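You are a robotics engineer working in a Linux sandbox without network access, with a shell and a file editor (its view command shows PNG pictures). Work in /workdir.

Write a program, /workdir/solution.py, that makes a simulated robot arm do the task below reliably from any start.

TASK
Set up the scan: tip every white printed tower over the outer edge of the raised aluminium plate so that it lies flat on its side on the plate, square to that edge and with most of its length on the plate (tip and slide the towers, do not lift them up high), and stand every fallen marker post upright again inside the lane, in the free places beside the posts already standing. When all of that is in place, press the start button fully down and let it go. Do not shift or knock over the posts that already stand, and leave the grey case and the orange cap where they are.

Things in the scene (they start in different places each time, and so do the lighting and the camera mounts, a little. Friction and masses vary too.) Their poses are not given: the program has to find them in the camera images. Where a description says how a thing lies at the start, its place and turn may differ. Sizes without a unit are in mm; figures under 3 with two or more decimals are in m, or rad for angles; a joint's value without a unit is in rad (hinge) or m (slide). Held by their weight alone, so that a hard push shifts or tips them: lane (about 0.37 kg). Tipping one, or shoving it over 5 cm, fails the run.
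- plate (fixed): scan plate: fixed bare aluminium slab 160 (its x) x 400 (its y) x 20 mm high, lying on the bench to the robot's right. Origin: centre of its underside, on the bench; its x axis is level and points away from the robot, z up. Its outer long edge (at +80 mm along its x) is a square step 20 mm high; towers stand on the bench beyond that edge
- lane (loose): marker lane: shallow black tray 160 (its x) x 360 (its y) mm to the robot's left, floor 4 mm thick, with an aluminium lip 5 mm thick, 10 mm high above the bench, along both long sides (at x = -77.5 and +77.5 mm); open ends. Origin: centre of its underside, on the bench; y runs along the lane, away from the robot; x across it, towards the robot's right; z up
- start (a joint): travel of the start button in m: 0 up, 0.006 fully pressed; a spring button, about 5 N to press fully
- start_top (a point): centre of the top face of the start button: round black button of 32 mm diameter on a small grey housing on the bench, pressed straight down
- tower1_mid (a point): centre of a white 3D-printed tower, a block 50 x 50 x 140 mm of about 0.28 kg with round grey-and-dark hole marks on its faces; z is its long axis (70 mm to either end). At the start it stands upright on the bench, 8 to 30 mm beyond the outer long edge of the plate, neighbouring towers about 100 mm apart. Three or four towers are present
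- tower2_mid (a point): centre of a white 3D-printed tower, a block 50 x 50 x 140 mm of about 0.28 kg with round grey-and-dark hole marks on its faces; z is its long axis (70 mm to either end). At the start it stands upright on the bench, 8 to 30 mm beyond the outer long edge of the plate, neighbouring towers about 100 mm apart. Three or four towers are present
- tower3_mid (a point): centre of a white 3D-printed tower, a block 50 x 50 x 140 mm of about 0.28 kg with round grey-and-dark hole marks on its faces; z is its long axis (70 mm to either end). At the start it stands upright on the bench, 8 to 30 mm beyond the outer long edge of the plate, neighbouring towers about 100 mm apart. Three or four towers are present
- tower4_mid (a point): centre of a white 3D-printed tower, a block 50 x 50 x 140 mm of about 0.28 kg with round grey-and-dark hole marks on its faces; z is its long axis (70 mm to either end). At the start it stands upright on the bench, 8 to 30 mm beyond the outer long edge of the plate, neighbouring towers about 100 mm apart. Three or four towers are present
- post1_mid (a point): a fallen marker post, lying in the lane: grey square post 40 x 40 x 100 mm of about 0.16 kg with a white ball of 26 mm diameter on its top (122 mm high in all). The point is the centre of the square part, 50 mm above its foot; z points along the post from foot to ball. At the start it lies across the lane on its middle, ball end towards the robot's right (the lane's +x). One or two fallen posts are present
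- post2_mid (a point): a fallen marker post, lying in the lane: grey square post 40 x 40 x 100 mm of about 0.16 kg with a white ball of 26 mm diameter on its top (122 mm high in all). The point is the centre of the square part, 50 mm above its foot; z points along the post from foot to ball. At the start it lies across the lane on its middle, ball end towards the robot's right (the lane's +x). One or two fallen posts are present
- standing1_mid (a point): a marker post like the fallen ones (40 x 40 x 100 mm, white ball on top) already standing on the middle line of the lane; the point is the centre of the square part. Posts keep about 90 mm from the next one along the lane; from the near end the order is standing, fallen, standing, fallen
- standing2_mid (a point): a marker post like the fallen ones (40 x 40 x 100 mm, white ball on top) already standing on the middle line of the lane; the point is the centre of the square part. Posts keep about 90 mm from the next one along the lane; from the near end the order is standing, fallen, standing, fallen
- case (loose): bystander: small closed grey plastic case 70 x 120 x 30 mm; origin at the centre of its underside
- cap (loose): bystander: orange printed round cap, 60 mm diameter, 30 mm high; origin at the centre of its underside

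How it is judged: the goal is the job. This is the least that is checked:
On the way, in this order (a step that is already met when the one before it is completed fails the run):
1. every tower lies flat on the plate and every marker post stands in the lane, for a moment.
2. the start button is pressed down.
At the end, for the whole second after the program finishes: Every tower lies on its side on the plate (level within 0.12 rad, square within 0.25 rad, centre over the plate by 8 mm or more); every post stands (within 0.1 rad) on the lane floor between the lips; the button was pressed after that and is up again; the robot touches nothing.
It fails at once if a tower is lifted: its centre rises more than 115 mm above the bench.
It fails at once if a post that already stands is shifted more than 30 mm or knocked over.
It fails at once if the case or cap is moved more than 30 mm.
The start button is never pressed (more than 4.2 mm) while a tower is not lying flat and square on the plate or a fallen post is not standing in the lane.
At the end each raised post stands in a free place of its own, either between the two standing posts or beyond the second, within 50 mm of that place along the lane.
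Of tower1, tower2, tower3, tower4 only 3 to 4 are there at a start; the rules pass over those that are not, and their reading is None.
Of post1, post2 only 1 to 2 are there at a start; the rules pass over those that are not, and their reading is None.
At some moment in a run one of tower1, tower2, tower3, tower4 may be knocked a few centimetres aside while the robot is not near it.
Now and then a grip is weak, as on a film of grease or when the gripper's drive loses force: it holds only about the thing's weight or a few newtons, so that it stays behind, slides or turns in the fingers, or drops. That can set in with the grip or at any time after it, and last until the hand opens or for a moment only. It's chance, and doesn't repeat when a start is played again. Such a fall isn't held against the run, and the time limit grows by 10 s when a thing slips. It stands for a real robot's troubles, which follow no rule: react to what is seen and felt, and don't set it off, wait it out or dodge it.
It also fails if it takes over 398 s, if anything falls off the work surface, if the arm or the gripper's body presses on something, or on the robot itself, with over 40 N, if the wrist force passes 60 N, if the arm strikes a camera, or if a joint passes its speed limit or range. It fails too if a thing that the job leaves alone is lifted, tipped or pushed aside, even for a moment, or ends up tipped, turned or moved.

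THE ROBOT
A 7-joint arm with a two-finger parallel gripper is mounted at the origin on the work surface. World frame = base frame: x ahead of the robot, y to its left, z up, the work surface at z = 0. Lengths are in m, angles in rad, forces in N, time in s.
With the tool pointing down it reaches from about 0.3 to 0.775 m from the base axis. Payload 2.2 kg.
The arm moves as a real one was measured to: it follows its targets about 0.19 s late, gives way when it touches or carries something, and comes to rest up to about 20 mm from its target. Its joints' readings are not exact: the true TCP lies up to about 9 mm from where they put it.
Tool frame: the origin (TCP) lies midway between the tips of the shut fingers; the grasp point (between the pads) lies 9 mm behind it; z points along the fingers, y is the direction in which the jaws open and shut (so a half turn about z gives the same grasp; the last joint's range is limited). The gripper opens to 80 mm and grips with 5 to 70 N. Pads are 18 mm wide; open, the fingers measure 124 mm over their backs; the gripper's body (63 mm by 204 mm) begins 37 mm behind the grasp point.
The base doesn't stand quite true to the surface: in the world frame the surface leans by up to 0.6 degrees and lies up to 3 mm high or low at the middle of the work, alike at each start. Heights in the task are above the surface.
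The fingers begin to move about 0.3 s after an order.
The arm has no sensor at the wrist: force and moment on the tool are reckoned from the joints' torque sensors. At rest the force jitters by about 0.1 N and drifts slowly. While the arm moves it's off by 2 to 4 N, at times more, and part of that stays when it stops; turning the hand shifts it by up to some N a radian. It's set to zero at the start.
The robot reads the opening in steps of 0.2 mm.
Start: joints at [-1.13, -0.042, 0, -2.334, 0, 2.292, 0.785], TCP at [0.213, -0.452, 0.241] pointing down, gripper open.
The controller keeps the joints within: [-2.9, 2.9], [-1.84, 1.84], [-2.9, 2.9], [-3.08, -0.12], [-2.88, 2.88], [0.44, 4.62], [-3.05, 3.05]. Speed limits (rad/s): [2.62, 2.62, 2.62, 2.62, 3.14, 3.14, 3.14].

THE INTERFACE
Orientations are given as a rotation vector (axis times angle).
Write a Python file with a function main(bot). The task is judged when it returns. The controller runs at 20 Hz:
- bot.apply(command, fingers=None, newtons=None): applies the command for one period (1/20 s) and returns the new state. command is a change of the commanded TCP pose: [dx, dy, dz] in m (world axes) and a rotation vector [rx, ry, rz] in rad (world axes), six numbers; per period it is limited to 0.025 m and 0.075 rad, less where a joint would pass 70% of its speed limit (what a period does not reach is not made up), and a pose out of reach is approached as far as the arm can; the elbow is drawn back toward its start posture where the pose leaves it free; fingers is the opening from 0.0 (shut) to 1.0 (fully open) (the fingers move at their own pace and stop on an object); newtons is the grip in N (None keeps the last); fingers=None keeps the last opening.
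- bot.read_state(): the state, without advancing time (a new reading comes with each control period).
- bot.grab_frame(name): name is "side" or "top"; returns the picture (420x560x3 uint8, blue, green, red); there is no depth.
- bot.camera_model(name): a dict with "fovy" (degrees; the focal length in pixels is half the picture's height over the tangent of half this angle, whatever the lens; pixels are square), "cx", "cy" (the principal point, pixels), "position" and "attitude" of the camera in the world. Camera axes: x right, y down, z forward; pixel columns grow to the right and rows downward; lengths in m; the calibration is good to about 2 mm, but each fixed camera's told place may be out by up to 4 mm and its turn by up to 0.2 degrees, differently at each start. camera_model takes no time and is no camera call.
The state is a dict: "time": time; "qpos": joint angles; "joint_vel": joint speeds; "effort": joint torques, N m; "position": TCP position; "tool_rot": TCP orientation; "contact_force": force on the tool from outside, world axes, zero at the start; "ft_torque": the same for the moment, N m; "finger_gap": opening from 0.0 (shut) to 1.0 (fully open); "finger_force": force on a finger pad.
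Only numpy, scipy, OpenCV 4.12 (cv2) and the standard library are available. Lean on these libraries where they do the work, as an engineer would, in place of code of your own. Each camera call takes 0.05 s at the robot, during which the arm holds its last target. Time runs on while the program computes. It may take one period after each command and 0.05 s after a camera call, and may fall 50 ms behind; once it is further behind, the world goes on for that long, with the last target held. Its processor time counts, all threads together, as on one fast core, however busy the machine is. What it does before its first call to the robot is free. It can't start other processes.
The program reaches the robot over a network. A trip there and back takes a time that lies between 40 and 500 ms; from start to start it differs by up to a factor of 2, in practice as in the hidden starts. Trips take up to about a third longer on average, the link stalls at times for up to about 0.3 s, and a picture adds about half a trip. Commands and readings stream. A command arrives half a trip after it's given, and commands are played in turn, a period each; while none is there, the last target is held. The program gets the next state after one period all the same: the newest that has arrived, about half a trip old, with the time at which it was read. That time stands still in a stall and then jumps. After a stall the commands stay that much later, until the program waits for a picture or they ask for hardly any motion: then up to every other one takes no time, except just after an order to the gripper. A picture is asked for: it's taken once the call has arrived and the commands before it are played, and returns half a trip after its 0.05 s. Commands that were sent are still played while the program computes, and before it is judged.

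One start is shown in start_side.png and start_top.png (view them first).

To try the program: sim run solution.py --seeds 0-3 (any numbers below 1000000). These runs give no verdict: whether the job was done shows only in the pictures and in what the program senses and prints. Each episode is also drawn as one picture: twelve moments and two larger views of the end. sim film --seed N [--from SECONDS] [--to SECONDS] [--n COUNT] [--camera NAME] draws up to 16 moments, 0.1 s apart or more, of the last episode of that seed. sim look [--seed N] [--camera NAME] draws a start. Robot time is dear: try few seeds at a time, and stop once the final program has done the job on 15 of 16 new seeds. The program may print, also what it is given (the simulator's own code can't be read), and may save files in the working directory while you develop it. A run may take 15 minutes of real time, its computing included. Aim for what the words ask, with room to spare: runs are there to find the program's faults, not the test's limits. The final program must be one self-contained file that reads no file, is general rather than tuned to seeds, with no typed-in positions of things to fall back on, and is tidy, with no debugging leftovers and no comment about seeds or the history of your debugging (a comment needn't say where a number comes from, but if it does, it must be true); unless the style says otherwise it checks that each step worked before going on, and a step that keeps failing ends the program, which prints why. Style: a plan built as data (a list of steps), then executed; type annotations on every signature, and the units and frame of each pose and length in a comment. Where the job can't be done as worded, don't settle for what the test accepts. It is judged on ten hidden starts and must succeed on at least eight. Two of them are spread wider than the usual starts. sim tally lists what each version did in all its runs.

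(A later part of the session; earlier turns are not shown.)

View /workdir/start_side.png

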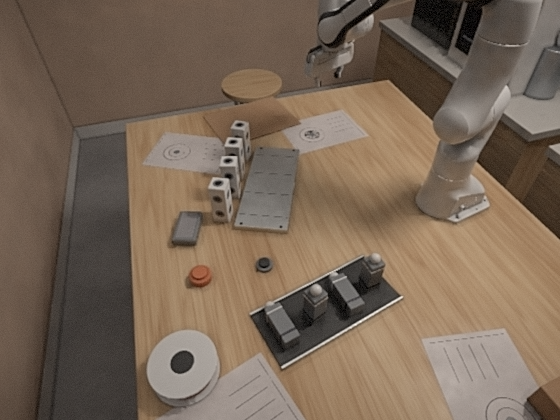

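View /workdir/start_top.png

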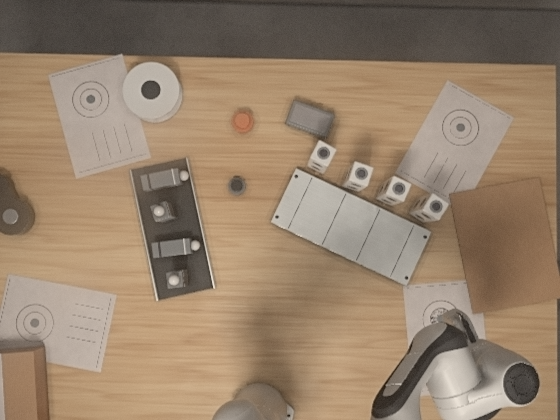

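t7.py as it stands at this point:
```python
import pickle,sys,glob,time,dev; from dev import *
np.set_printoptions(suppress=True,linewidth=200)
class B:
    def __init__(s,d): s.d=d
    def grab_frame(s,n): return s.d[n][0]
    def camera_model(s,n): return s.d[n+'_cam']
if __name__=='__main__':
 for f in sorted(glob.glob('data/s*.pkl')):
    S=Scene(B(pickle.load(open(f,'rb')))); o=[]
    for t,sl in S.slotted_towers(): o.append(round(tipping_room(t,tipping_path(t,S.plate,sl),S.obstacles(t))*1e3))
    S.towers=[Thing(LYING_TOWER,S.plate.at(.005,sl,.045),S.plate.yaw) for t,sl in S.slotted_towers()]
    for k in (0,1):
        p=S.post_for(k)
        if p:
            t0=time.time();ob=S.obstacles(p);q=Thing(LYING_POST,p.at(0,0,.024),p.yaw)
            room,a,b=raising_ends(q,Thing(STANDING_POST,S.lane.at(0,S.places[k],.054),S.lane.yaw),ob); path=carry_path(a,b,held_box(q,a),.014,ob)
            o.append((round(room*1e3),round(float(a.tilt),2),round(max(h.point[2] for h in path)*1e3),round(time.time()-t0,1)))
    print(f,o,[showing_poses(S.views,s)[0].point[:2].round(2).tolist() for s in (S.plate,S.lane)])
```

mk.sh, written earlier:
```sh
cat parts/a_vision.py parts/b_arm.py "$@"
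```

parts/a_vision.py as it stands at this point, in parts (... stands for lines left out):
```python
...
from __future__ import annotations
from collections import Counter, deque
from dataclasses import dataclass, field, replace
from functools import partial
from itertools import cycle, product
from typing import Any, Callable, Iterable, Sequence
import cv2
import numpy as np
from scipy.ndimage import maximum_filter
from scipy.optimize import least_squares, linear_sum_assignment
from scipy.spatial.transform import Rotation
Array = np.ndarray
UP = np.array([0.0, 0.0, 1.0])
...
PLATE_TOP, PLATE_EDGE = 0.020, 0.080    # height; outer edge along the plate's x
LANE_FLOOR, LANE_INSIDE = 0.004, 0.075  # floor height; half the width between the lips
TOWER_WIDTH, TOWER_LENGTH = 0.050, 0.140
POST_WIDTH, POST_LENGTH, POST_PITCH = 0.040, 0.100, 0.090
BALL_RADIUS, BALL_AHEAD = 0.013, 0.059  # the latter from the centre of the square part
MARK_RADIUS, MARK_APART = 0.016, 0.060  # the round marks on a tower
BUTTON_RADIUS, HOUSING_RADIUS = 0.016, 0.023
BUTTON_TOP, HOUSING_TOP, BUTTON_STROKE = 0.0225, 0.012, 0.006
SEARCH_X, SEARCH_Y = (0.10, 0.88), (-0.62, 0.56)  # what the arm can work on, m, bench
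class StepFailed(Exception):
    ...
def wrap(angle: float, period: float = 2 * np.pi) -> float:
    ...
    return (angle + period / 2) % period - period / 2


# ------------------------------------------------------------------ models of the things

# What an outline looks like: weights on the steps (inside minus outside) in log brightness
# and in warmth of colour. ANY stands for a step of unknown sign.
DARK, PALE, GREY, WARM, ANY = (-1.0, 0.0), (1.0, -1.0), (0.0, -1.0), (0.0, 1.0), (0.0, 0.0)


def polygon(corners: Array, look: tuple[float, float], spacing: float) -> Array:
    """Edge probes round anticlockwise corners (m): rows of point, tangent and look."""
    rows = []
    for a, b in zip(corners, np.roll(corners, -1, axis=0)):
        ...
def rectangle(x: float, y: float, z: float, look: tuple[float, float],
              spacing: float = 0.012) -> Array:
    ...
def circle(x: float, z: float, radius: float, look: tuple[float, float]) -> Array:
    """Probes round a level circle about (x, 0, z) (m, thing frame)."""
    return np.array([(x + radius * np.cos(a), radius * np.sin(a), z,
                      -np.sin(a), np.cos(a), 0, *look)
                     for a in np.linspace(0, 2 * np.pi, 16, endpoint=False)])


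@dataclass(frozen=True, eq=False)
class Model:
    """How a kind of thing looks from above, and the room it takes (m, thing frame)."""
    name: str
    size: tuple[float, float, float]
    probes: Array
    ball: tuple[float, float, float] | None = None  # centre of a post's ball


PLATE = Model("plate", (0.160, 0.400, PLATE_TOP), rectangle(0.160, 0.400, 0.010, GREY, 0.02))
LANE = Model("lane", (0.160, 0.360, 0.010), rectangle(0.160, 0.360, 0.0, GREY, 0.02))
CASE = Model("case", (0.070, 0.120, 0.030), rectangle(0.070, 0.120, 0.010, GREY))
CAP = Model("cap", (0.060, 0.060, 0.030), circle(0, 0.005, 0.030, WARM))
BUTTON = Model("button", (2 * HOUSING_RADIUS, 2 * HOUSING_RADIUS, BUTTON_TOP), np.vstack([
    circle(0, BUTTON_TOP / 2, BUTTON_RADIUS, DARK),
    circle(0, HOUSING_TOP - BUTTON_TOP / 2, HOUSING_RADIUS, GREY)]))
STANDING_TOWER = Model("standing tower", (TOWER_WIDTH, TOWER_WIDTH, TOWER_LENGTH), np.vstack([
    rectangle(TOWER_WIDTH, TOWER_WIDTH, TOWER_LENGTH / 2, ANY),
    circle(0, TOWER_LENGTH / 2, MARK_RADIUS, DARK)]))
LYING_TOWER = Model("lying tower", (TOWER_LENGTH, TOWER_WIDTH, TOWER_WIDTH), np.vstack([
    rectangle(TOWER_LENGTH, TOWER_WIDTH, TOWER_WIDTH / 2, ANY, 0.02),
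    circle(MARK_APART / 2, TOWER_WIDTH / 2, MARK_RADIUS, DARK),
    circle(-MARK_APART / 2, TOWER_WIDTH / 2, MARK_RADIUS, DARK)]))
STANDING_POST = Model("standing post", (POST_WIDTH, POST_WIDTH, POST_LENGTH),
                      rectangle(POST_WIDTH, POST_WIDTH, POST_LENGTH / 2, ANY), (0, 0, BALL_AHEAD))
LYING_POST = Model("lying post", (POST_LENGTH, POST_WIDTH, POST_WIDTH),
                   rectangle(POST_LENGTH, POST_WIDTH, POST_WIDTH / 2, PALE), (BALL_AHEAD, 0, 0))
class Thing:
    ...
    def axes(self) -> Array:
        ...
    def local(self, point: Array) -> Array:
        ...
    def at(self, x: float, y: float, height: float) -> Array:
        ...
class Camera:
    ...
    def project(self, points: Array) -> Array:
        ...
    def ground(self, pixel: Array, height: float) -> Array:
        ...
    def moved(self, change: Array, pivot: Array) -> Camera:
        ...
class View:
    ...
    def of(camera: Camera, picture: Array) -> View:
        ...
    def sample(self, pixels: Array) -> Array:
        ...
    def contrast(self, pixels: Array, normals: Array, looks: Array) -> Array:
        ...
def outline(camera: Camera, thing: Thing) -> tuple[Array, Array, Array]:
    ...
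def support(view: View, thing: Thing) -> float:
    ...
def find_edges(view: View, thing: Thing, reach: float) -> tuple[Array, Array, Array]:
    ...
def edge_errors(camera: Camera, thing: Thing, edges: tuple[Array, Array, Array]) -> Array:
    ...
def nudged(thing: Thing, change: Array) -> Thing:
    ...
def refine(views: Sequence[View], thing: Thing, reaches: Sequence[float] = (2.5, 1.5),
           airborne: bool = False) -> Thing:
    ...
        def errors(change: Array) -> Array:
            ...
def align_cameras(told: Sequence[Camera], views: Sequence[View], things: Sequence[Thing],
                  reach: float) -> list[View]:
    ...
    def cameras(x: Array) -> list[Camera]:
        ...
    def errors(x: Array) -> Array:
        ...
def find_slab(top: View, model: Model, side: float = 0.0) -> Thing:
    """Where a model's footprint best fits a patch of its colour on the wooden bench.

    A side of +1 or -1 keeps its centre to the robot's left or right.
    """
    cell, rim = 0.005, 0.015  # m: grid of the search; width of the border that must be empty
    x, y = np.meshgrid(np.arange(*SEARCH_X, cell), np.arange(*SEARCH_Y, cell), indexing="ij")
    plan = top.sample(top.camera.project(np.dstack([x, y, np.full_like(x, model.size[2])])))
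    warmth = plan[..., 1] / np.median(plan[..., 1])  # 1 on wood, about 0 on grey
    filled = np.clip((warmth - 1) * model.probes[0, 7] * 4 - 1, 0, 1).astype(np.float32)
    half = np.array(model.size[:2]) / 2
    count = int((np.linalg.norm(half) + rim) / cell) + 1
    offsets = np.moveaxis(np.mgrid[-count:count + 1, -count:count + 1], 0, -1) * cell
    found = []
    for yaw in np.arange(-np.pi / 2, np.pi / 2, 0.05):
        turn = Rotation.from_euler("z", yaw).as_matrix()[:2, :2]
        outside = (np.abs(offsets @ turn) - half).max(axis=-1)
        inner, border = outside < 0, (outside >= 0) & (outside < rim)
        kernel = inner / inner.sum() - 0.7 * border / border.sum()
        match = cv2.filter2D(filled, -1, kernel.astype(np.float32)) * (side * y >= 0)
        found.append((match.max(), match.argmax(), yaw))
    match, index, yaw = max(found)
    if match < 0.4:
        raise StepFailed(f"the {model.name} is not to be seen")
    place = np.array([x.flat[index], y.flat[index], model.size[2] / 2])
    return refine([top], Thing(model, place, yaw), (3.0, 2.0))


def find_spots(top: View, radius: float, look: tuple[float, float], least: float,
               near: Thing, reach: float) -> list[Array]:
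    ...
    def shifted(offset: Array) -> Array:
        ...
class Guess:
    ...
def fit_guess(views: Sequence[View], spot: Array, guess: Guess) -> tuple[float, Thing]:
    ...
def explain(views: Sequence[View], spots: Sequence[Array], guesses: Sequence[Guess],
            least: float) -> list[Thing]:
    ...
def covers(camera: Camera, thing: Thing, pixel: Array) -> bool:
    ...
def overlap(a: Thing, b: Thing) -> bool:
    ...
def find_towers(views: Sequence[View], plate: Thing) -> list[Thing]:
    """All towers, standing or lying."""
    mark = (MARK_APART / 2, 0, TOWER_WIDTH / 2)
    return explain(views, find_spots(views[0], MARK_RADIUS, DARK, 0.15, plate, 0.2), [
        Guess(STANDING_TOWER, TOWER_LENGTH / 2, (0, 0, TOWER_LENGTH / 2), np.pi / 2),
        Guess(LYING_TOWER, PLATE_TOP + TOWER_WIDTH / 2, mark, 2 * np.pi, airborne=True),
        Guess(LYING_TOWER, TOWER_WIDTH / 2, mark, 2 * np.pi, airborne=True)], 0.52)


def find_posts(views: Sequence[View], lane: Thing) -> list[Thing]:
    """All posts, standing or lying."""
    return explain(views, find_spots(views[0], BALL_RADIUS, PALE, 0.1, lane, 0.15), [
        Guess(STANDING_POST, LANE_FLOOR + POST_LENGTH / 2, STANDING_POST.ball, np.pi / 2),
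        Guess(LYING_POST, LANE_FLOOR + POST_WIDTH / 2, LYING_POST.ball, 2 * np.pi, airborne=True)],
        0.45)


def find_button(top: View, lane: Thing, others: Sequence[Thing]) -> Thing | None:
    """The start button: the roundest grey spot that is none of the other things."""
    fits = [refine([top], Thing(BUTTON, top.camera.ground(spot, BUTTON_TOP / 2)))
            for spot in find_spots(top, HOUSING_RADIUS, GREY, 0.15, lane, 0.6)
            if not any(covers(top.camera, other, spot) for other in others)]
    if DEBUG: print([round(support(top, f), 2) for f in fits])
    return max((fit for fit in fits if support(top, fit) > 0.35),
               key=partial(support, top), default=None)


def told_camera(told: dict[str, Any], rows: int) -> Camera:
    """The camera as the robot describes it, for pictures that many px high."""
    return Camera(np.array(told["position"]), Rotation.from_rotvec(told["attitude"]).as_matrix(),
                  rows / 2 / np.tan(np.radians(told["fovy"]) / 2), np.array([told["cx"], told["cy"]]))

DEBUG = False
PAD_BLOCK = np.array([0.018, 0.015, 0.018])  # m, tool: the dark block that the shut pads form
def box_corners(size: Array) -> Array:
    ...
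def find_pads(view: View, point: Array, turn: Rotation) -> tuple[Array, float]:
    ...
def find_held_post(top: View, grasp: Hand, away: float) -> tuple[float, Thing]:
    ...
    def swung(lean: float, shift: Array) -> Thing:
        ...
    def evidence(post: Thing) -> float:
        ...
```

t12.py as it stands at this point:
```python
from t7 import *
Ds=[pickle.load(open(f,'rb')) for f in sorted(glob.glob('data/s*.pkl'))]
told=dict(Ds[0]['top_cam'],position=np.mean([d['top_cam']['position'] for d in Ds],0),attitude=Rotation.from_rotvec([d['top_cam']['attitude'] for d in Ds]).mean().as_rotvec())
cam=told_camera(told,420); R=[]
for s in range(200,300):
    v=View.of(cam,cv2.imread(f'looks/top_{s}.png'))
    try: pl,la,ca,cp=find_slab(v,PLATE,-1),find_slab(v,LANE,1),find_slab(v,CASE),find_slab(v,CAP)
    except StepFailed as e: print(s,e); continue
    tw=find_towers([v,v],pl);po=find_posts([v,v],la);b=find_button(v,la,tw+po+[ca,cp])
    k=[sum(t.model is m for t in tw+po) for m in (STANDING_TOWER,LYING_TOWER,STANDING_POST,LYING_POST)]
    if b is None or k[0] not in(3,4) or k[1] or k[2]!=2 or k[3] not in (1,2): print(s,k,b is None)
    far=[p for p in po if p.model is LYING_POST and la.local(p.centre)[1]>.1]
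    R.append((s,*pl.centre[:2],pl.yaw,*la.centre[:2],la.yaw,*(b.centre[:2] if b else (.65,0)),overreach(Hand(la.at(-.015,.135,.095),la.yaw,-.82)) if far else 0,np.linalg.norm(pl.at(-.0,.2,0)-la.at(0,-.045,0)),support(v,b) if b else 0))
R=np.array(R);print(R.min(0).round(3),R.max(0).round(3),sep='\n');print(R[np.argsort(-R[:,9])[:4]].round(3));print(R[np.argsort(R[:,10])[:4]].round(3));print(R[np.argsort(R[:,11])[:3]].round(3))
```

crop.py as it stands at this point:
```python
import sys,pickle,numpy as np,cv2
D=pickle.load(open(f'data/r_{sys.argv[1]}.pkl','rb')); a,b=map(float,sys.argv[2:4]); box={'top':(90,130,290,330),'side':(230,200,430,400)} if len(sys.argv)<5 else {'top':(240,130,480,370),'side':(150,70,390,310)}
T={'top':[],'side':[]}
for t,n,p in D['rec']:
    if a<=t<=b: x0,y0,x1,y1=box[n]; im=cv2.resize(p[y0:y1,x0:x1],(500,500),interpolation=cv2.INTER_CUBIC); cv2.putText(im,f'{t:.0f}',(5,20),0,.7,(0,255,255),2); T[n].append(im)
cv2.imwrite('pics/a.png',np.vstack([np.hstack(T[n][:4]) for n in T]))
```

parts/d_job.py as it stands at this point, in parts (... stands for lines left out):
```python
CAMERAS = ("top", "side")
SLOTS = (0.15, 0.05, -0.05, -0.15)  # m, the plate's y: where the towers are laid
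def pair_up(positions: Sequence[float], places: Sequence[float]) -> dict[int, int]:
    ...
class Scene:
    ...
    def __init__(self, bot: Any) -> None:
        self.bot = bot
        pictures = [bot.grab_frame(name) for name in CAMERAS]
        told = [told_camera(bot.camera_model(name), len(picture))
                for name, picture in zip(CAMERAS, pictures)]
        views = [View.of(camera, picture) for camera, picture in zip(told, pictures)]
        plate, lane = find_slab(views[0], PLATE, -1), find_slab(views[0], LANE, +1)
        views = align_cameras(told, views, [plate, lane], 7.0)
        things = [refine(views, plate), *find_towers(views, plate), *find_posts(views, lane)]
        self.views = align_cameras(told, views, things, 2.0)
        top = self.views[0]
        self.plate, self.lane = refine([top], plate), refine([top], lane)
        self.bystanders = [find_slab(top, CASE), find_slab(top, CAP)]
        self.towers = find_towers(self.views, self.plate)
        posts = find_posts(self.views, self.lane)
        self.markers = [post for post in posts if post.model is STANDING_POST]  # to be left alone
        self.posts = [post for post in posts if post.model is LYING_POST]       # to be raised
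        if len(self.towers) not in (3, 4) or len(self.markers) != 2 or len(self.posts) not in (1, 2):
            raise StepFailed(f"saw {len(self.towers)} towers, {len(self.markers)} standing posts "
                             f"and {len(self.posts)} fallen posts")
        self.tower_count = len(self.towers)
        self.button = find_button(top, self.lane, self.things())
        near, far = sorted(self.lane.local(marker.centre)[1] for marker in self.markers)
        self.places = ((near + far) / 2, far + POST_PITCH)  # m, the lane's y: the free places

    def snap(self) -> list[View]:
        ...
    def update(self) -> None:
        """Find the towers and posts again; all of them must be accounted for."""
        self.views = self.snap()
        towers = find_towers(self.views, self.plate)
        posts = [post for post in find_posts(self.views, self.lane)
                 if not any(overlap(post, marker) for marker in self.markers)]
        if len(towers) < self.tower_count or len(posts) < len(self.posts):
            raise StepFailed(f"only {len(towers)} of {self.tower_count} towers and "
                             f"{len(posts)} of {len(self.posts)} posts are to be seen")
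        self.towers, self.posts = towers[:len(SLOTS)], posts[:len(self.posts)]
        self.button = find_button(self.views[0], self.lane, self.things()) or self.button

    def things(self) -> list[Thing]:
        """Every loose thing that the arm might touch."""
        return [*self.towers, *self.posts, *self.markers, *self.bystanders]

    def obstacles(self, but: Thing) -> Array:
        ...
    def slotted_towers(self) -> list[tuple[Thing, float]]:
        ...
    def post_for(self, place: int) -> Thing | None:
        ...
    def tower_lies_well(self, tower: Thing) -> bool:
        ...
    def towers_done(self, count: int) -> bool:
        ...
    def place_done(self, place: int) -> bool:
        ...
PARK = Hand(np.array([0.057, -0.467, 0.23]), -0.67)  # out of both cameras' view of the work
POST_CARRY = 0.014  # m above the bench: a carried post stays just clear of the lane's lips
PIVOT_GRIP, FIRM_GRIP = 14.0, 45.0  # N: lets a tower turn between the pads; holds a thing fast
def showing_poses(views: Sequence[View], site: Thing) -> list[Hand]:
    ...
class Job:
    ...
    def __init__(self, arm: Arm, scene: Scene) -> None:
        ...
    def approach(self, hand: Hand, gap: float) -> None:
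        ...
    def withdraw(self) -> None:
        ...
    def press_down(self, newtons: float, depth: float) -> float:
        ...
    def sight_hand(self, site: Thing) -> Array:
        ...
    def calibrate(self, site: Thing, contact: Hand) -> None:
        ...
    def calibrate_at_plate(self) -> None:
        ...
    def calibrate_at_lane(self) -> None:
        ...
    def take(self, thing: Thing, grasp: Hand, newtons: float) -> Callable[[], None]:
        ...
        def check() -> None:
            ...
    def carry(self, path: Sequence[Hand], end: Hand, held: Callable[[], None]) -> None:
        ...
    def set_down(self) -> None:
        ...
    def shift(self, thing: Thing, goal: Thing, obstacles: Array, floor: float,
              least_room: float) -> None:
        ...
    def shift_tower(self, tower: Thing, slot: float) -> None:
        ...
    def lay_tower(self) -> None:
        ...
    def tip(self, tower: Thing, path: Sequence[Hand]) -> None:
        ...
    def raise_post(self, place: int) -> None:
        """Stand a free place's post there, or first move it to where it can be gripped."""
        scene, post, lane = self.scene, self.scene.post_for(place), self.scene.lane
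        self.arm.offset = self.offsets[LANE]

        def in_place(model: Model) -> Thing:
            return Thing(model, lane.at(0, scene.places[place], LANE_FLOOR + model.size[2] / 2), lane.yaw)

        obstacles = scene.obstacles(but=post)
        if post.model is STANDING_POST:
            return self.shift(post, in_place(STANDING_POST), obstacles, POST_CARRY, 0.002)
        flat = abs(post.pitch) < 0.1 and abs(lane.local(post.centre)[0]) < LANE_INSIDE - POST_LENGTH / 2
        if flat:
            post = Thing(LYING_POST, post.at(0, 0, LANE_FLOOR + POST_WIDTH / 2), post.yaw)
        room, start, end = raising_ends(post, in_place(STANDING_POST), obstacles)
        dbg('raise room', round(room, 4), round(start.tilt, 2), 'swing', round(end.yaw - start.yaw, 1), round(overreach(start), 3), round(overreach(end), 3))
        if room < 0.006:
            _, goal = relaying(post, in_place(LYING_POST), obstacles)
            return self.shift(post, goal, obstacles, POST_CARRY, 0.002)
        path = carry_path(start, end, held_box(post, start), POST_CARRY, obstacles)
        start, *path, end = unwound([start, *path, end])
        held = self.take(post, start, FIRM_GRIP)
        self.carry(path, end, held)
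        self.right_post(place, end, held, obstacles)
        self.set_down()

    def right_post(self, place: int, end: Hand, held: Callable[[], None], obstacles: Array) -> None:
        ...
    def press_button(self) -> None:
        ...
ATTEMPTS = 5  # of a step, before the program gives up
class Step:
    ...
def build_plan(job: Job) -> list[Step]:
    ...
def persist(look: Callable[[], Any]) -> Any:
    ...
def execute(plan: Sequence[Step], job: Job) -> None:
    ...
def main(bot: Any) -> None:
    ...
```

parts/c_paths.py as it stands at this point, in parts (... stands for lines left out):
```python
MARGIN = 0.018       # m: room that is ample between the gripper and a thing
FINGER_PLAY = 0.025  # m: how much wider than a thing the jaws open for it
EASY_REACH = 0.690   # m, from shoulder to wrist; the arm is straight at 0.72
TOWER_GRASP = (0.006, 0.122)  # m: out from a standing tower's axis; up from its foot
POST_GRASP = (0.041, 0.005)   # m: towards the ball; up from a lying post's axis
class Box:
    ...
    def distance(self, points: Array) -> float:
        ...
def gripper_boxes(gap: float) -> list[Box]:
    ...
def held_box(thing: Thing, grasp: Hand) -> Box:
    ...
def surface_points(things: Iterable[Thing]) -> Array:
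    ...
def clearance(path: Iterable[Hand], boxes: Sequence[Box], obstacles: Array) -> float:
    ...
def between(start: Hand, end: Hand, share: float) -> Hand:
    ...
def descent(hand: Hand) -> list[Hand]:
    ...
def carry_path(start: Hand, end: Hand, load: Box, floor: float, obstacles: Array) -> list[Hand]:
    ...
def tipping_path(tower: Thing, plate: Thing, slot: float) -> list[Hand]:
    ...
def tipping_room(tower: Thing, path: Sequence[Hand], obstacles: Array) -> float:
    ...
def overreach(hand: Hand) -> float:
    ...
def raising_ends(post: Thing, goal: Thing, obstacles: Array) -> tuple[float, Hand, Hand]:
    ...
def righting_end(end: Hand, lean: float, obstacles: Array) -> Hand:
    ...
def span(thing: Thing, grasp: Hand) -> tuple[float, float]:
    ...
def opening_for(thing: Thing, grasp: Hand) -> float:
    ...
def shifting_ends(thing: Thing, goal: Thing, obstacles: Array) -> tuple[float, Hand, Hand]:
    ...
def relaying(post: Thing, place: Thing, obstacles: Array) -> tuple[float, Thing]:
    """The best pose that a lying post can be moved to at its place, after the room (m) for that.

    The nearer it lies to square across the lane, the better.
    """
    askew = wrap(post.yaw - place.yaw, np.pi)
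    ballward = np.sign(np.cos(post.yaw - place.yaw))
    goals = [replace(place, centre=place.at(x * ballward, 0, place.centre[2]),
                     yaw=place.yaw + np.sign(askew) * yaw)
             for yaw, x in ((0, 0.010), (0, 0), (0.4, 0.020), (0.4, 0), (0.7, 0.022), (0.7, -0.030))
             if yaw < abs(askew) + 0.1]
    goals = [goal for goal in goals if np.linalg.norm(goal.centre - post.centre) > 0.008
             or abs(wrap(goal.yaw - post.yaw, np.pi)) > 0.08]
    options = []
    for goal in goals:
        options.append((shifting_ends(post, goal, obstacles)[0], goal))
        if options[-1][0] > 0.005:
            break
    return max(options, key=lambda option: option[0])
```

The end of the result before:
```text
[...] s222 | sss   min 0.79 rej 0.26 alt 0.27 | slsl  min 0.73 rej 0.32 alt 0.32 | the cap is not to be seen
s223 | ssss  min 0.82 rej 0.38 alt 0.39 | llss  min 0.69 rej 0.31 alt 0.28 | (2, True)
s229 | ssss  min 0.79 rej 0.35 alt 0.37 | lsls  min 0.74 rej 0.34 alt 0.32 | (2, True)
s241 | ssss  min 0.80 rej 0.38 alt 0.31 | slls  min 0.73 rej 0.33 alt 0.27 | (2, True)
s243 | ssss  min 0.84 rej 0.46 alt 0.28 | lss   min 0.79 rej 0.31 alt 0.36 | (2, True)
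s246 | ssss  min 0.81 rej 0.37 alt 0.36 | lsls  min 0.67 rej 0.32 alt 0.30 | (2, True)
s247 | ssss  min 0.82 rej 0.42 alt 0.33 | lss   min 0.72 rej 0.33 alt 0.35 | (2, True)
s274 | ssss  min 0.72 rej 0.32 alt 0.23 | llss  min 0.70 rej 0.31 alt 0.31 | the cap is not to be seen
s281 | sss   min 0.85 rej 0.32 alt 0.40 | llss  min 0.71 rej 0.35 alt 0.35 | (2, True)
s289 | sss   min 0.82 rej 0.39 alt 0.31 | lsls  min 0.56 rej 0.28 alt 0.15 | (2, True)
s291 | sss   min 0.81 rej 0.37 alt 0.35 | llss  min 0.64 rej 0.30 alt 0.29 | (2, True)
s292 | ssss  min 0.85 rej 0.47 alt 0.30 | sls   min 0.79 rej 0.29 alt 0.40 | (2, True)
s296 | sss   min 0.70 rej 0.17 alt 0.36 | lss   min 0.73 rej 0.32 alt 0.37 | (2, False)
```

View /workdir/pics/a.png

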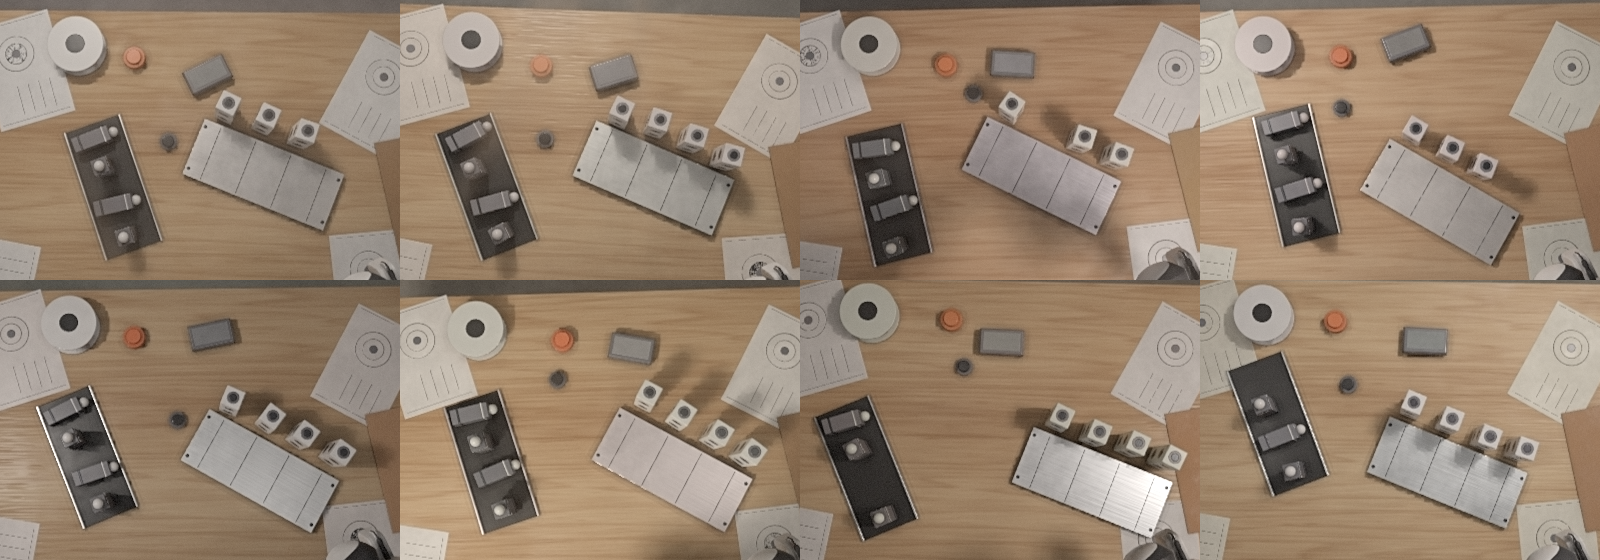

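```bash
cd /workdir; python3 - <<'E'
s=open('parts/a_vision.py').read()
s=s.replace("    filled = np.clip((warmth - 1) * model.probes[0, 7] * 4 - 1, 0, 1).astype(np.float32)\n","""    filled = (np.interp(warmth, (1.06, 1.2), (0, 1)) if model is CAP
              else np.interp(warmth, (0.5, 0.75), (1, 0))).astype(np.float32)
""")
s=s.replace("airborne=True)], 0.52)","airborne=True)], 0.55)").replace("        0.45)\n","        0.43)\n")
open('parts/a_vision.py','w').write(s)
E
sh mk.sh parts/c_paths.py parts/d_job.py parts/z_dbg.py > dev.py
cat > t14.py <<'E'
from t7 import *
Ds=[pickle.load(open(f,'rb')) for f in sorted(glob.glob('data/s*.pkl'))]
told=dict(Ds[0]['top_cam'],position=np.mean([d['top_cam']['position'] for d in Ds],0),attitude=Rotation.from_rotvec([d['top_cam']['attitude'] for d in Ds]).mean().as_rotvec())
cam=told_camera(told,420); A=[];C=[];Bt=[];N=[]
def vote(v,r,look,near,reach,px):
    for th in np.arange(.4,0,-.04):
        if any(np.linalg.norm(p-px)<4 for p in find_spots(v,r,look,th,near,reach)): return round(th,2)
    return 0
for s in range(200,300):
    v=View.of(cam,cv2.imread(f'looks/top_{s}.png')); pl,la=find_slab(v,PLATE,-1),find_slab(v,LANE,1)
    try: cp=find_slab(v,CAP); C.append(cp.centre[:2])
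    except StepFailed: print(s,'nocap')
    sp=find_spots(v,MARK_RADIUS,DARK,.03,pl,.2); N.append(len(sp))
    for p in sp:
        x,y,_=pl.local(cam.ground(p,.14))
        if .105<x<.143 and min(abs(y-np.array(SLOTS)))<.013: A.append((vote(v,MARK_RADIUS,DARK,pl,.2,p),s))
    sp=[p for p in find_spots(v,HOUSING_RADIUS,GREY,.03,la,.6) if .56<cam.ground(p,.01)[0]<.74 and -.15<cam.ground(p,.01)[1]<.13 and not (.09<pl.local(cam.ground(p,.1))[0]<.16 and pl.local(cam.ground(p,.1))[1]<.18)]
    F=[(round(support(v,refine([v],Thing(BUTTON,cam.ground(p,.011)))),2),vote(v,HOUSING_RADIUS,GREY,la,.6,p),s) for p in sp]; Bt.append(max(F,default=(0,0,s)))
print(sorted(A)[:8],np.mean(N),max(N));print(np.min(C,0),np.max(C,0));print(sorted(Bt)[:6],sorted(Bt,key=lambda b:b[1])[:6])
L=[s for _,s in sorted(A)[:2]]+[296]+[b[2] for b in sorted(Bt)[:3]]
T=[cv2.resize(cv2.imread(f'looks/top_{s}.png')[90:290,190:470],None,fx=2,fy=2,interpolation=cv2.INTER_CUBIC) for s in L];print(L)
cv2.imwrite('pics/a.png',np.vstack([np.hstack(T[:3]),np.hstack(T[3:])]))
E
python3 t14.py | sed 's/np.float64//g'
```

View /workdir/pics/a.png

```text
[((0.04), 217), ((0.04), 249), ((0.04), 273), ((0.04), 281), ((0.2), 243), ((0.24), 297), ((0.28), 217), ((0.28), 269)] 61.59 93
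[ 0.09355588 -0.61888045] [0.87359955 0.56704082]
[(0.32, (0.16), 296), (0.48, (0.24), 245), (0.48, (0.28), 209), (0.48, (0.28), 213), (0.49, (0.32), 214), (0.5, (0.28), 249)] [(0.32, (0.16), 296), (0.48, (0.24), 245), (0.57, (0.28), 206), (0.48, (0.28), 209), (0.48, (0.28), 213), (0.58, (0.28), 219)]
[217, 249, 296, 296, 245, 209]
```

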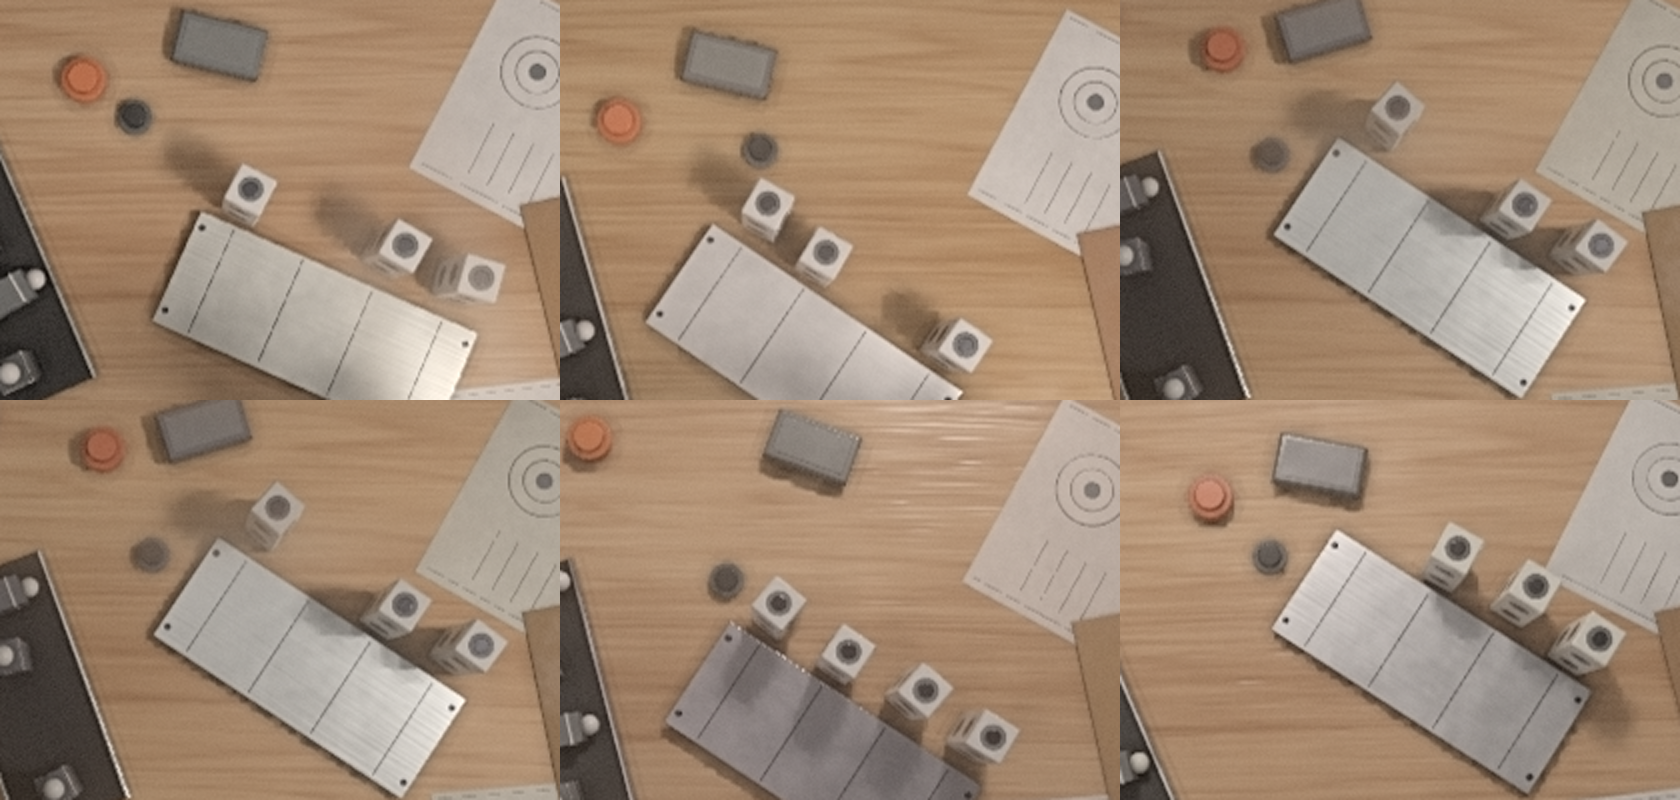

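```bash
cd /workdir; python3 - <<'E'
s=open('parts/a_vision.py').read()
s=s.replace("""    filled = (np.interp(warmth, (1.06, 1.2), (0, 1)) if model is CAP
              else np.interp(warmth, (0.5, 0.75), (1, 0))).astype(np.float32)
""","""    filled = np.interp(warmth, (0.5, 0.75), (1, 0)).astype(np.float32)
""").replace("best fits a patch of its colour on","best fits a grey patch on")
s=s.replace("MARK_RADIUS, DARK, 0.15,","MARK_RADIUS, DARK, 0.12,")
s=s.replace('''DARK, PALE, GREY, WARM, ANY = (-1.0, 0.0), (1.0, -1.0), (0.0, -1.0), (0.0, 1.0), (0.0, 0.0)''','''DARK, GREY, WARM, ANY = (-1.0, 0.0), (0.0, -1.0), (0.0, 1.0), (0.0, 0.0)
PALE, DULL = (1.0, -1.0), (-0.5, -1.0)''').replace("HOUSING_RADIUS, GREY)]","HOUSING_RADIUS, DULL)]")
a=s.index("def find_button"); b=s.index("def told_camera")
s=s[:a]+'''def find_round(top: View, model: Model, lane: Thing, others: Sequence[Thing]) -> Thing | None:
    """The button or the cap: the best round spot of its look that is none of the other things."""
    radius, look = model.size[0] / 2, tuple(model.probes[-1, 6:])
    fits = [refine([top], Thing(model, top.camera.ground(spot, model.size[2] / 2)))
            for spot in find_spots(top, radius, look, 0.10, lane, 0.55)
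            if not any(covers(top.camera, other, spot) for other in others)]
    if DEBUG: print(model.name, sorted([round(support(top, f), 2) for f in fits])[::-1][:2], end=' ')
    return max((fit for fit in fits if support(top, fit) > 0.25),
               key=partial(support, top), default=None)


'''+s[b:]
open('parts/a_vision.py','w').write(s)
s=open('parts/d_job.py').read()
s=s.replace("        self.bystanders = [find_slab(top, CASE), find_slab(top, CAP)]\n","        self.case, self.cap = find_slab(top, CASE), find_round(top, CAP, self.lane, [])\n")
s=s.replace("find_button(top, self.lane,","find_round(top, BUTTON, self.lane,").replace("find_button(self.views[0], self.lane,","find_round(self.views[0], BUTTON, self.lane,")
s=s.replace("return [*self.towers, *self.posts, *self.markers, *self.bystanders]","return list(filter(None, [*self.towers, *self.posts, *self.markers, self.case, self.cap]))")
open('parts/d_job.py','w').write(s)
E
sh mk.sh parts/c_paths.py parts/d_job.py parts/z_dbg.py > dev.py; python3 - <<'E'
from t7 import *
dev.DEBUG=1
for f in sorted(glob.glob('data/s*.pkl')):
    S=Scene(B(pickle.load(open(f,'rb')))); o=[]
    for k in (0,1):
        p=S.post_for(k)
        if p:
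            room,a,b=raising_ends(Thing(LYING_POST,p.at(0,0,.024),p.yaw),Thing(STANDING_POST,S.lane.at(0,S.places[k],.054),S.lane.yaw),S.obstacles(p)); o.append(f'{room*1e3:.0f}@{a.tilt:.2f}/{b.yaw-a.yaw:.0f}/{overreach(b)*1e3:.0f}')
    print(f[5:9],S.cap.centre[:2].round(2),S.button.centre[:2].round(2),S.case.centre[:2].round(2),len(S.towers),*o)
E
```

```text
cap [0.7, 0.4] button [0.79, 0.62] s00. [0.77 0.12] [0.68 0.09] [ 0.83 -0.06] 4 15@0.75/0/0
cap [0.68, 0.44] button [0.79, 0.67] s01. [0.79 0.1 ] [0.71 0.06] [ 0.8  -0.11] 3 10@0.75/0/0 12@0.75/0/0
cap [0.53, 0.5] button [0.78, 0.49] s07. [0.81 0.13] [ 0.62 -0.04] [ 0.83 -0.06] 3 14@0.75/-0/0
cap [0.66, 0.31] button [0.81, 0.56] s08. [0.76 0.06] [0.7 0. ] [ 0.83 -0.07] 4 8@0.75/0/0 15@0.75/0/0
cap [0.7, 0.45] button [0.81, 0.55] s09. [0.8  0.11] [0.7  0.04] [ 0.8  -0.05] 4 11@1.00/0/0 14@0.85/0/0
cap [0.63, 0.44] button [0.75, 0.6] s10. [0.82 0.07] [0.67 0.06] [ 0.76 -0.12] 4 7@0.85/-0/0 14@0.85/0/0
cap [0.64, 0.41] button [0.68, 0.51] s11. [0.78 0.1 ] [0.64 0.06] [ 0.83 -0.04] 3 16@0.85/0/0
cap [0.7, 0.41] button [0.71, 0.48] s12. [0.8  0.08] [0.6  0.03] [ 0.82 -0.04] 4 11@1.00/-0/0 18@0.75/-0/0
cap [0.61, 0.4] button [0.7, 0.46] s13. [0.79 0.12] [0.71 0.08] [ 0.78 -0.05] 3 14@0.95/-0/0 15@0.75/0/0
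cap [0.69, 0.38] button [0.78, 0.54] s14. [0.8  0.13] [ 0.7  -0.03] [ 0.79 -0.11] 3 16@0.90/-0/0
cap [0.65, 0.36] button [0.63, 0.4] s15. [0.77 0.11] [0.58 0.03] [ 0.77 -0.11] 4 13@0.75/0/0
cap [0.58, 0.46] button [0.79, 0.61] s16. [0.73 0.13] [0.58 0.07] [ 0.77 -0.11] 4 16@0.75/-0/0 17@0.75/-0/0
cap [0.71, 0.41] button [0.65, 0.41] s17. [0.79 0.11] [ 0.68 -0.04] [ 0.77 -0.11] 4 17@0.75/-0/0
cap [0.62, 0.38] button [0.78, 0.48] s18. [0.76 0.12] [0.71 0.  ] [ 0.82 -0.11] 3 11@0.75/0/0
cap [0.55, 0.44] button [0.62, 0.47] s19. [0.79 0.1 ] [ 0.7  -0.03] [ 0.78 -0.15] 3 14@0.75/0/0 16@0.75/-0/0
cap [0.59, 0.41] button [0.69, 0.49] s20. [0.79 0.08] [0.69 0.04] [ 0.81 -0.07] 3 15@0.85/0/0
cap [0.71, 0.41] button [0.78, 0.54] s200 [0.76 0.08] [ 0.58 -0.08] [ 0.78 -0.12] 3 19@0.95/-0/0 19@0.75/-0/0
cap [0.72, 0.4] button [0.74, 0.48] s208 [0.79 0.16] [0.58 0.04] [ 0.78 -0.07] 4 14@0.95/0/0 19@0.75/-0/0
cap [0.5, 0.39] button [0.62, 0.38] s21. [0.74 0.09] [0.7  0.02] [ 0.81 -0.1 ] 4 16@0.85/0/0
cap [0.67, 0.45] button [0.8, 0.45] s215 [0.76 0.04] [0.67 0.02] [ 0.81 -0.08] 4 10@0.80/-0/0
cap [0.69, 0.41] button [0.73, 0.42] s22. [0.73 0.09] [0.59 0.09] [ 0.8  -0.02] 4 15@0.80/-0/0
cap [0.41, 0.37] button [0.58, 0.43] s222 [ 0.02 -0.43] [0.58 0.05] [ 0.77 -0.05] 3 11@0.95/0/0 16@0.80/-0/0
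cap [0.75, 0.43] button [0.75, 0.47] s223 [0.81 0.13] [0.58 0.01] [ 0.81 -0.08] 4 15@0.75/0/0 17@0.75/-0/0
cap [0.69, 0.42] button [0.69, 0.5] s229 [0.8  0.07] [0.7  0.09] [ 0.78 -0.11] 4 16@0.75/-0/0 14@0.95/0/0
cap [0.68, 0.4] button [0.77, 0.61] s241 [0.78 0.08] [ 0.68 -0.15] [ 0.8  -0.07] 4 11@0.75/-0/0 13@0.75/-0/0
cap [0.63, 0.42] button [0.75, 0.54] s243 [0.83 0.08] [0.7  0.04] [ 0.77 -0.06] 4 7@1.00/0/0
cap [0.75, 0.43] button [0.82, 0.53] s246 [0.81 0.07] [ 0.59 -0.04] [ 0.79 -0.08] 4 12@0.75/0/0 14@0.70/-0/0
cap [0.68, 0.45] button [0.75, 0.53] s247 [0.8  0.13] [0.7  0.04] [ 0.79 -0.08] 4 11@0.80/0/0
cap [0.4, 0.39] button [0.66, 0.4] s274 [ 0.6  -0.36] [0.59 0.1 ] [ 0.77 -0.08] 4 10@0.75/0/0 16@0.75/-0/0
cap [0.6, 0.39] button [0.65, 0.43] s281 [0.78 0.1 ] [0.71 0.03] [ 0.79 -0.08] 3 14@0.75/-0/0 15@0.90/0/0
cap [0.63, 0.41] button [0.73, 0.51] s289 [0.8  0.09] [0.66 0.1 ] [ 0.83 -0.08] 3 12@0.90/-0/0 14@0.75/-0/0
cap [0.72, 0.46] button [0.78, 0.49] s291 [0.81 0.09] [0.7  0.09] [ 0.78 -0.13] 3 12@1.00/0/0 6@1.00/0/0
cap [0.71, 0.36] button [0.77, 0.46] s292 [0.82 0.12] [0.66 0.08] [ 0.77 -0.13] 4 16@0.90/-0/0
cap [0.57, 0.39] button [0.45, 0.43] s296 [0.8  0.07] [0.47 0.69] [ 0.83 -0.06] 3 14@0.80/-0/0
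```

```bash
cd /workdir; python3 - <<'E'
s=open('parts/a_vision.py').read()
a=s.index("def find_round"); b=s.index("def told_camera")
s=s[:a]+'''def find_round(top: View, model: Model, lane: Thing, others: Sequence[Thing],
               furthest: float) -> Thing | None:
    """The button or the cap: the best round spot of its look that is none of the other things.

    It is sought no further than a distance (m) from the robot's base.
    """
    radius, look = model.size[0] / 2, tuple(model.probes[-1, 6:])
    wood = np.median(top.channels, axis=(0, 1))
    fits = []
    for spot in find_spots(top, radius, look, 0.10, lane, 0.5):
        place = top.camera.ground(spot, model.size[2] / 2)
        unlike_wood = (top.sample(spot[None])[0] - wood) @ look > 0.08
        if (unlike_wood and np.linalg.norm(place) < furthest
                and not any(covers(top.camera, other, spot) for other in others)):
            fits.append(refine([top], Thing(model, place)))
    if DEBUG: print(model.name, sorted([round(support(top, f), 2) for f in fits])[::-1][:2], end=' ')
    return max((fit for fit in fits if support(top, fit) > 0.3),
               key=partial(support, top), default=None)


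'''+s[b:]
open('parts/a_vision.py','w').write(s)
s=open('parts/d_job.py').read()
s=s.replace("        self.case, self.cap = find_slab(top, CASE), find_round(top, CAP, self.lane, [])\n","        self.case, self.cap = find_slab(top, CASE), find_round(top, CAP, self.lane, [], 0.9)\n")
s=s.replace("self.lane, self.things())","self.lane, self.things(), 0.8)")
s=s.replace('''        if room < 0.006:
            _, goal = relaying(post, in_place(LYING_POST), obstacles)
            return self.shift(post, goal, obstacles, POST_CARRY, 0.002)
''','''        if room < 0.009:
            room_to_move, goal = relaying(post, in_place(LYING_POST), obstacles)
            room_after = raising_ends(goal, in_place(STANDING_POST), obstacles)[0]
            if room < 0.004 or min(room_to_move, room_after) > room + 0.002:
                return self.shift(post, goal, obstacles, POST_CARRY, 0.002)
''')
open('parts/d_job.py','w').write(s)
s=open('parts/c_paths.py').read()
s=s.replace("yaw=place.yaw + np.sign(askew) * yaw)","yaw=post.yaw - askew + np.sign(askew) * yaw)").replace("if options[-1][0] > 0.005:","if options[-1][0] > 0.008:")
s=s.replace("""    goals = [goal for goal in goals if np.linalg.norm(goal.centre - post.centre) > 0.008
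             or abs(wrap(goal.yaw - post.yaw, np.pi)) > 0.08]""","""    goals = [goal for goal in goals if np.linalg.norm(goal.centre - post.centre) > 0.004
             or abs(goal.yaw - post.yaw) > 0.08]""")
open('parts/c_paths.py','w').write(s)
E
sh mk.sh parts/c_paths.py parts/d_job.py parts/z_dbg.py > dev.py; python3 - <<'E' | awk '{printf "%s%s",$0,(NR%2?"  ||  ":"\n")}'
from t7 import *
dev.DEBUG=1
for f in sorted(glob.glob('data/s*.pkl')):
    S=Scene(B(pickle.load(open(f,'rb')))); print(f[5:9],S.cap and S.cap.centre[:2].round(2),S.button.centre[:2].round(2))
E
cat > parts/y_reach.py <<'E'
EASY_REACH=0.60
_bp=build_plan
def build_plan(job): return _bp(job)[:3]
E
sh mk.sh parts/c_paths.py parts/d_job.py parts/z_dbg.py parts/y_reach.py > dev2.py; sim run dev2.py --seeds 9; sim run dev.py --seeds 291; sim tally | tail -8
```

```text
cap [0.7, 0.23] button [0.79, 0.62] s00. [0.77 0.12] [0.68 0.09]  ||  cap [0.68, 0.44] button [0.79, 0.67] s01. [0.79 0.1 ] [0.71 0.06]
cap [0.53, 0.5] button [0.78, 0.49] s07. [0.81 0.13] [ 0.62 -0.04]  ||  cap [0.66, 0.31] button [0.81, 0.56] s08. [0.76 0.06] [0.7 0. ]
cap [0.7, 0.45] button [0.81, 0.55] s09. [0.8  0.11] [0.7  0.04]  ||  cap [0.63, 0.33] button [0.75, 0.6] s10. [0.82 0.07] [0.67 0.06]
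cap [0.64, 0.33] button [0.68, 0.44] s11. [0.78 0.1 ] [0.64 0.06]  ||  cap [0.7, 0.32] button [0.71, 0.43] s12. [0.8  0.08] [0.6  0.03]
cap [0.61, 0.4] button [0.7, 0.46] s13. [0.79 0.12] [0.71 0.08]  ||  cap [0.69] button [0.78, 0.54] s14. [0.8  0.13] [ 0.7  -0.03]
cap [0.65] button [0.63, 0.37] s15. [0.77 0.11] [0.58 0.03]  ||  cap [0.58, 0.46] button [0.79, 0.61] s16. [0.73 0.13] [0.58 0.07]
cap [0.71, 0.41] button [0.65, 0.36] s17. [0.79 0.11] [ 0.68 -0.04]  ||  cap [0.62, 0.32] button [0.78, 0.48] s18. [0.76 0.12] [0.71 0.  ]
cap [0.55, 0.44] button [0.62, 0.47] s19. [0.79 0.1 ] [ 0.7  -0.03]  ||  cap [0.59, 0.34] button [0.69, 0.49] s20. [0.79 0.08] [0.69 0.04]
cap [0.71, 0.24] button [0.78, 0.54] s200 [0.76 0.08] [ 0.58 -0.08]  ||  cap [0.72, 0.19] button [0.74, 0.43] s208 [0.79 0.16] [0.58 0.04]
cap [0.5, 0.37] button [0.62, 0.38] s21. [0.74 0.09] [0.7  0.02]  ||  cap [0.67, 0.45] button [0.8, 0.45] s215 [0.76 0.04] [0.67 0.02]
cap [0.69, 0.4] button [0.73, 0.42] s22. [0.73 0.09] [0.59 0.09]  ||  cap [0.37, 0.27] button [0.58, 0.43] s222 [0.8  0.14] [0.58 0.05]
cap [0.75, 0.43] button [0.75, 0.46] s223 [0.81 0.13] [0.58 0.01]  ||  cap [0.69, 0.29] button [0.69, 0.5] s229 [0.8  0.07] [0.7  0.09]
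cap [0.68, 0.4] button [0.77, 0.61] s241 [0.78 0.08] [ 0.68 -0.15]  ||  cap [0.63, 0.33] button [0.75, 0.54] s243 [0.83 0.08] [0.7  0.04]
cap [0.75, 0.43] button [0.82, 0.42] s246 [0.81 0.07] [ 0.59 -0.04]  ||  cap [0.68, 0.45] button [0.75, 0.47] s247 [0.8  0.13] [0.7  0.04]
cap [0.39, 0.27] button [0.66, 0.4] s274 [0.78 0.12] [0.59 0.1 ]  ||  cap [0.6, 0.36] button [0.65, 0.43] s281 [0.78 0.1 ] [0.71 0.03]
cap [0.63, 0.41] button [0.73, 0.51] s289 [0.8  0.09] [0.66 0.1 ]  ||  cap [0.72, 0.42] button [0.78, 0.49] s291 [0.81 0.09] [0.7  0.09]
cap [0.71] button [0.77, 0.44] s292 [0.82 0.12] [0.66 0.08]  ||  cap [0.57] button [0.43, 0.43] s296 [0.8  0.07] [0.66 0.  ]
seed 9: ran (132.06 s, 12.16 s of it while the program computed)
  peaks (forces smoothed over 0.04 s; joint_speed as a share of its limit): {'wrist_N': 5.33, 'joint_speed': 0.44}
  printed:
      1.6 s: calibrate at the lane
          . offset [0.55 0.08 0.23] [-4.1 -3.   1.3] [0.66 0.55] 0.08 [-0.5  0.2  0.4 -2.3  1.4  2.   1.5]
          . touch 3.2
          = Ts(129,157,70 y0.02 8/8) Ts(119,55,70 y0.18 8/7) Ts(119,-45,70 y0.06 8/7) Ts(114,-145,70 y0.10 7/8) Pl(-3,137,22 y-0.10 p-0.05 9/6) Pl(-8,-37,24 y-0.07 8/7) [-0.038  0.146]
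     29.2 s: raise the post of place 1
          . raise room 0.0112 1.0 swing 0.1 0.0 0.0
             went wrong: the lying post is not held: the jaws are 28 mm apart
          = Tl(54,165,44 y-0.01 p-0.03 8/7)
     54.0 s: raise the post of place 1
          . raise room 0.0142 1.0 swing 0.0 0.0 0.0
          . lean 0.0
          . set down -1.7 [ 2.  2. -1. -4. -1. -2.] [ 0.8  0.4 -0.3 -2.2 -0.7  2.4 -0.1]
          = Ps(-10,-40,54 y-0.02 8/8)
     90.5 s: raise the post of place 2
          . raise room 0.0106 0.75 swing 0.1 0.056 0.054
          . lean 0.0
          . set down 1.9 [-0.  0. -1. 11.  4.  0.] [ 0.9  1.  -0.4 -1.3 -0.6  2.  -0.3]
          = Ps(-13,145,54 y0.01 8/7)
    128.3 s: done
    key 421447
seed 9 drawn, picture: /workdir/pics/film_52_9.png
1 run
seed 291: ran (250.15 s, 17.93 s of it while the program computed)
  peaks (forces smoothed over 0.04 s; joint_speed as a share of its limit): {'wrist_N': 20.29, 'joint_speed': 0.44}
  printed:
      1.6 s: calibrate at the lane
          . offset [0.51 0.09 0.23] [1.5 2.1 0.6] [0.62 0.61] 0.18 [-0.4  0.1  0.3 -2.4  1.5  2.   1.4]
          . touch 3.8
          = Ts(117,48,70 y0.05 9/8) Ts(120,151,70 y-0.13 8/8) Ts(121,-151,70 y-0.09 8/8) Pl(-10,140,22 y-0.11 9/7) Pl(-5,-40,25 y-0.10 9/7) [-0.042  0.138]
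     28.3 s: raise the post of place 1
          . raise room 0.0123 1.0 swing 0.1 0.0 0.0
          . lean 0.0
          . set down 1.3 [-3.  1. -1. 16. 12. -3.] [ 0.9  0.3 -0.1 -2.3 -0.6  2.2  0.2]
          = Ps(-9,-42,54 y-0.02 7/8)
     63.8 s: raise the post of place 2
          . raise room 0.0058 1.0 swing 0.1 0.0 0.0
          . shift lying post 0.017 skew 0.0 -0.7
          . set down -0.5 [-1. -1. -1.  4.  1. -9.] [ 0.9  0.9 -0.3 -1.6 -0.5  2.1 -0. ]
          = Pl(9,140,23 y0.04 8/6)
     93.5 s: raise the post of place 2
          . raise room 0.018 0.75 swing -0.0 0.0 0.0
          . lean 0.05
          . set down 0.4 [ 0.  1. -1. 16.  2.  1.] [ 1.   0.8 -0.3 -1.6 -0.5  1.9 -0. ]
          = Ps(-10,138,54 y0.07 7/8)
    128.8 s: calibrate at the plate
          . offset [ 0.5  -0.13  0.23] [ 0.7  1.  -0.9] [0.64 0.62] 0.07 [-0.8  0.3  0.2 -2.1  1.   1.7  1.5]
          . touch 5.4
    149.1 s: lay tower 1
          = Tl(13,151,44 y-0.01 8/8)
    175.7 s: lay tower 2
          = Tl(15,51,46 y-0.01 8/8)
    201.0 s: lay tower 3
          = Tl(12,-149,48 y-0.00 p0.03 8/8)
    224.8 s: press the start button
          . button 6.8
    246.8 s: done
    key 444374
seed 291 drawn, picture: /workdir/pics/film_53_291.png
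1 run
version 8, dev.py: 4 runs, on seeds 100-103; peak wrist force 24 N, highest fall 0 mm, largest shift of a thing to be left alone 0 mm
version 9, exp3.py: 2 runs, on seeds 2-3; peak wrist force 2 N, highest fall 0 mm, largest shift of a thing to be left alone 0 mm
version 10, dev2.py: 2 runs, on seeds 102-103; peak wrist force 18 N, highest fall 18 mm, largest shift of a thing to be left alone 0 mm
version 11, dev2.py: 1 runs, on seeds 102; peak wrist force 20 N, highest fall 17 mm, largest shift of a thing to be left alone 0 mm
version 12, dev3.py: 1 runs, on seeds 101; peak wrist force 10 N, highest fall 1 mm, largest shift of a thing to be left alone 0 mm
version 13, dev2.py: 1 runs, on seeds 9; peak wrist force 5 N, highest fall 1 mm, largest shift of a thing to be left alone 0 mm
version 14, dev.py: 1 runs, on seeds 291; peak wrist force 20 N, highest fall 0 mm, largest shift of a thing to be left alone 0 mm
The program as it stands hasn't run.
```

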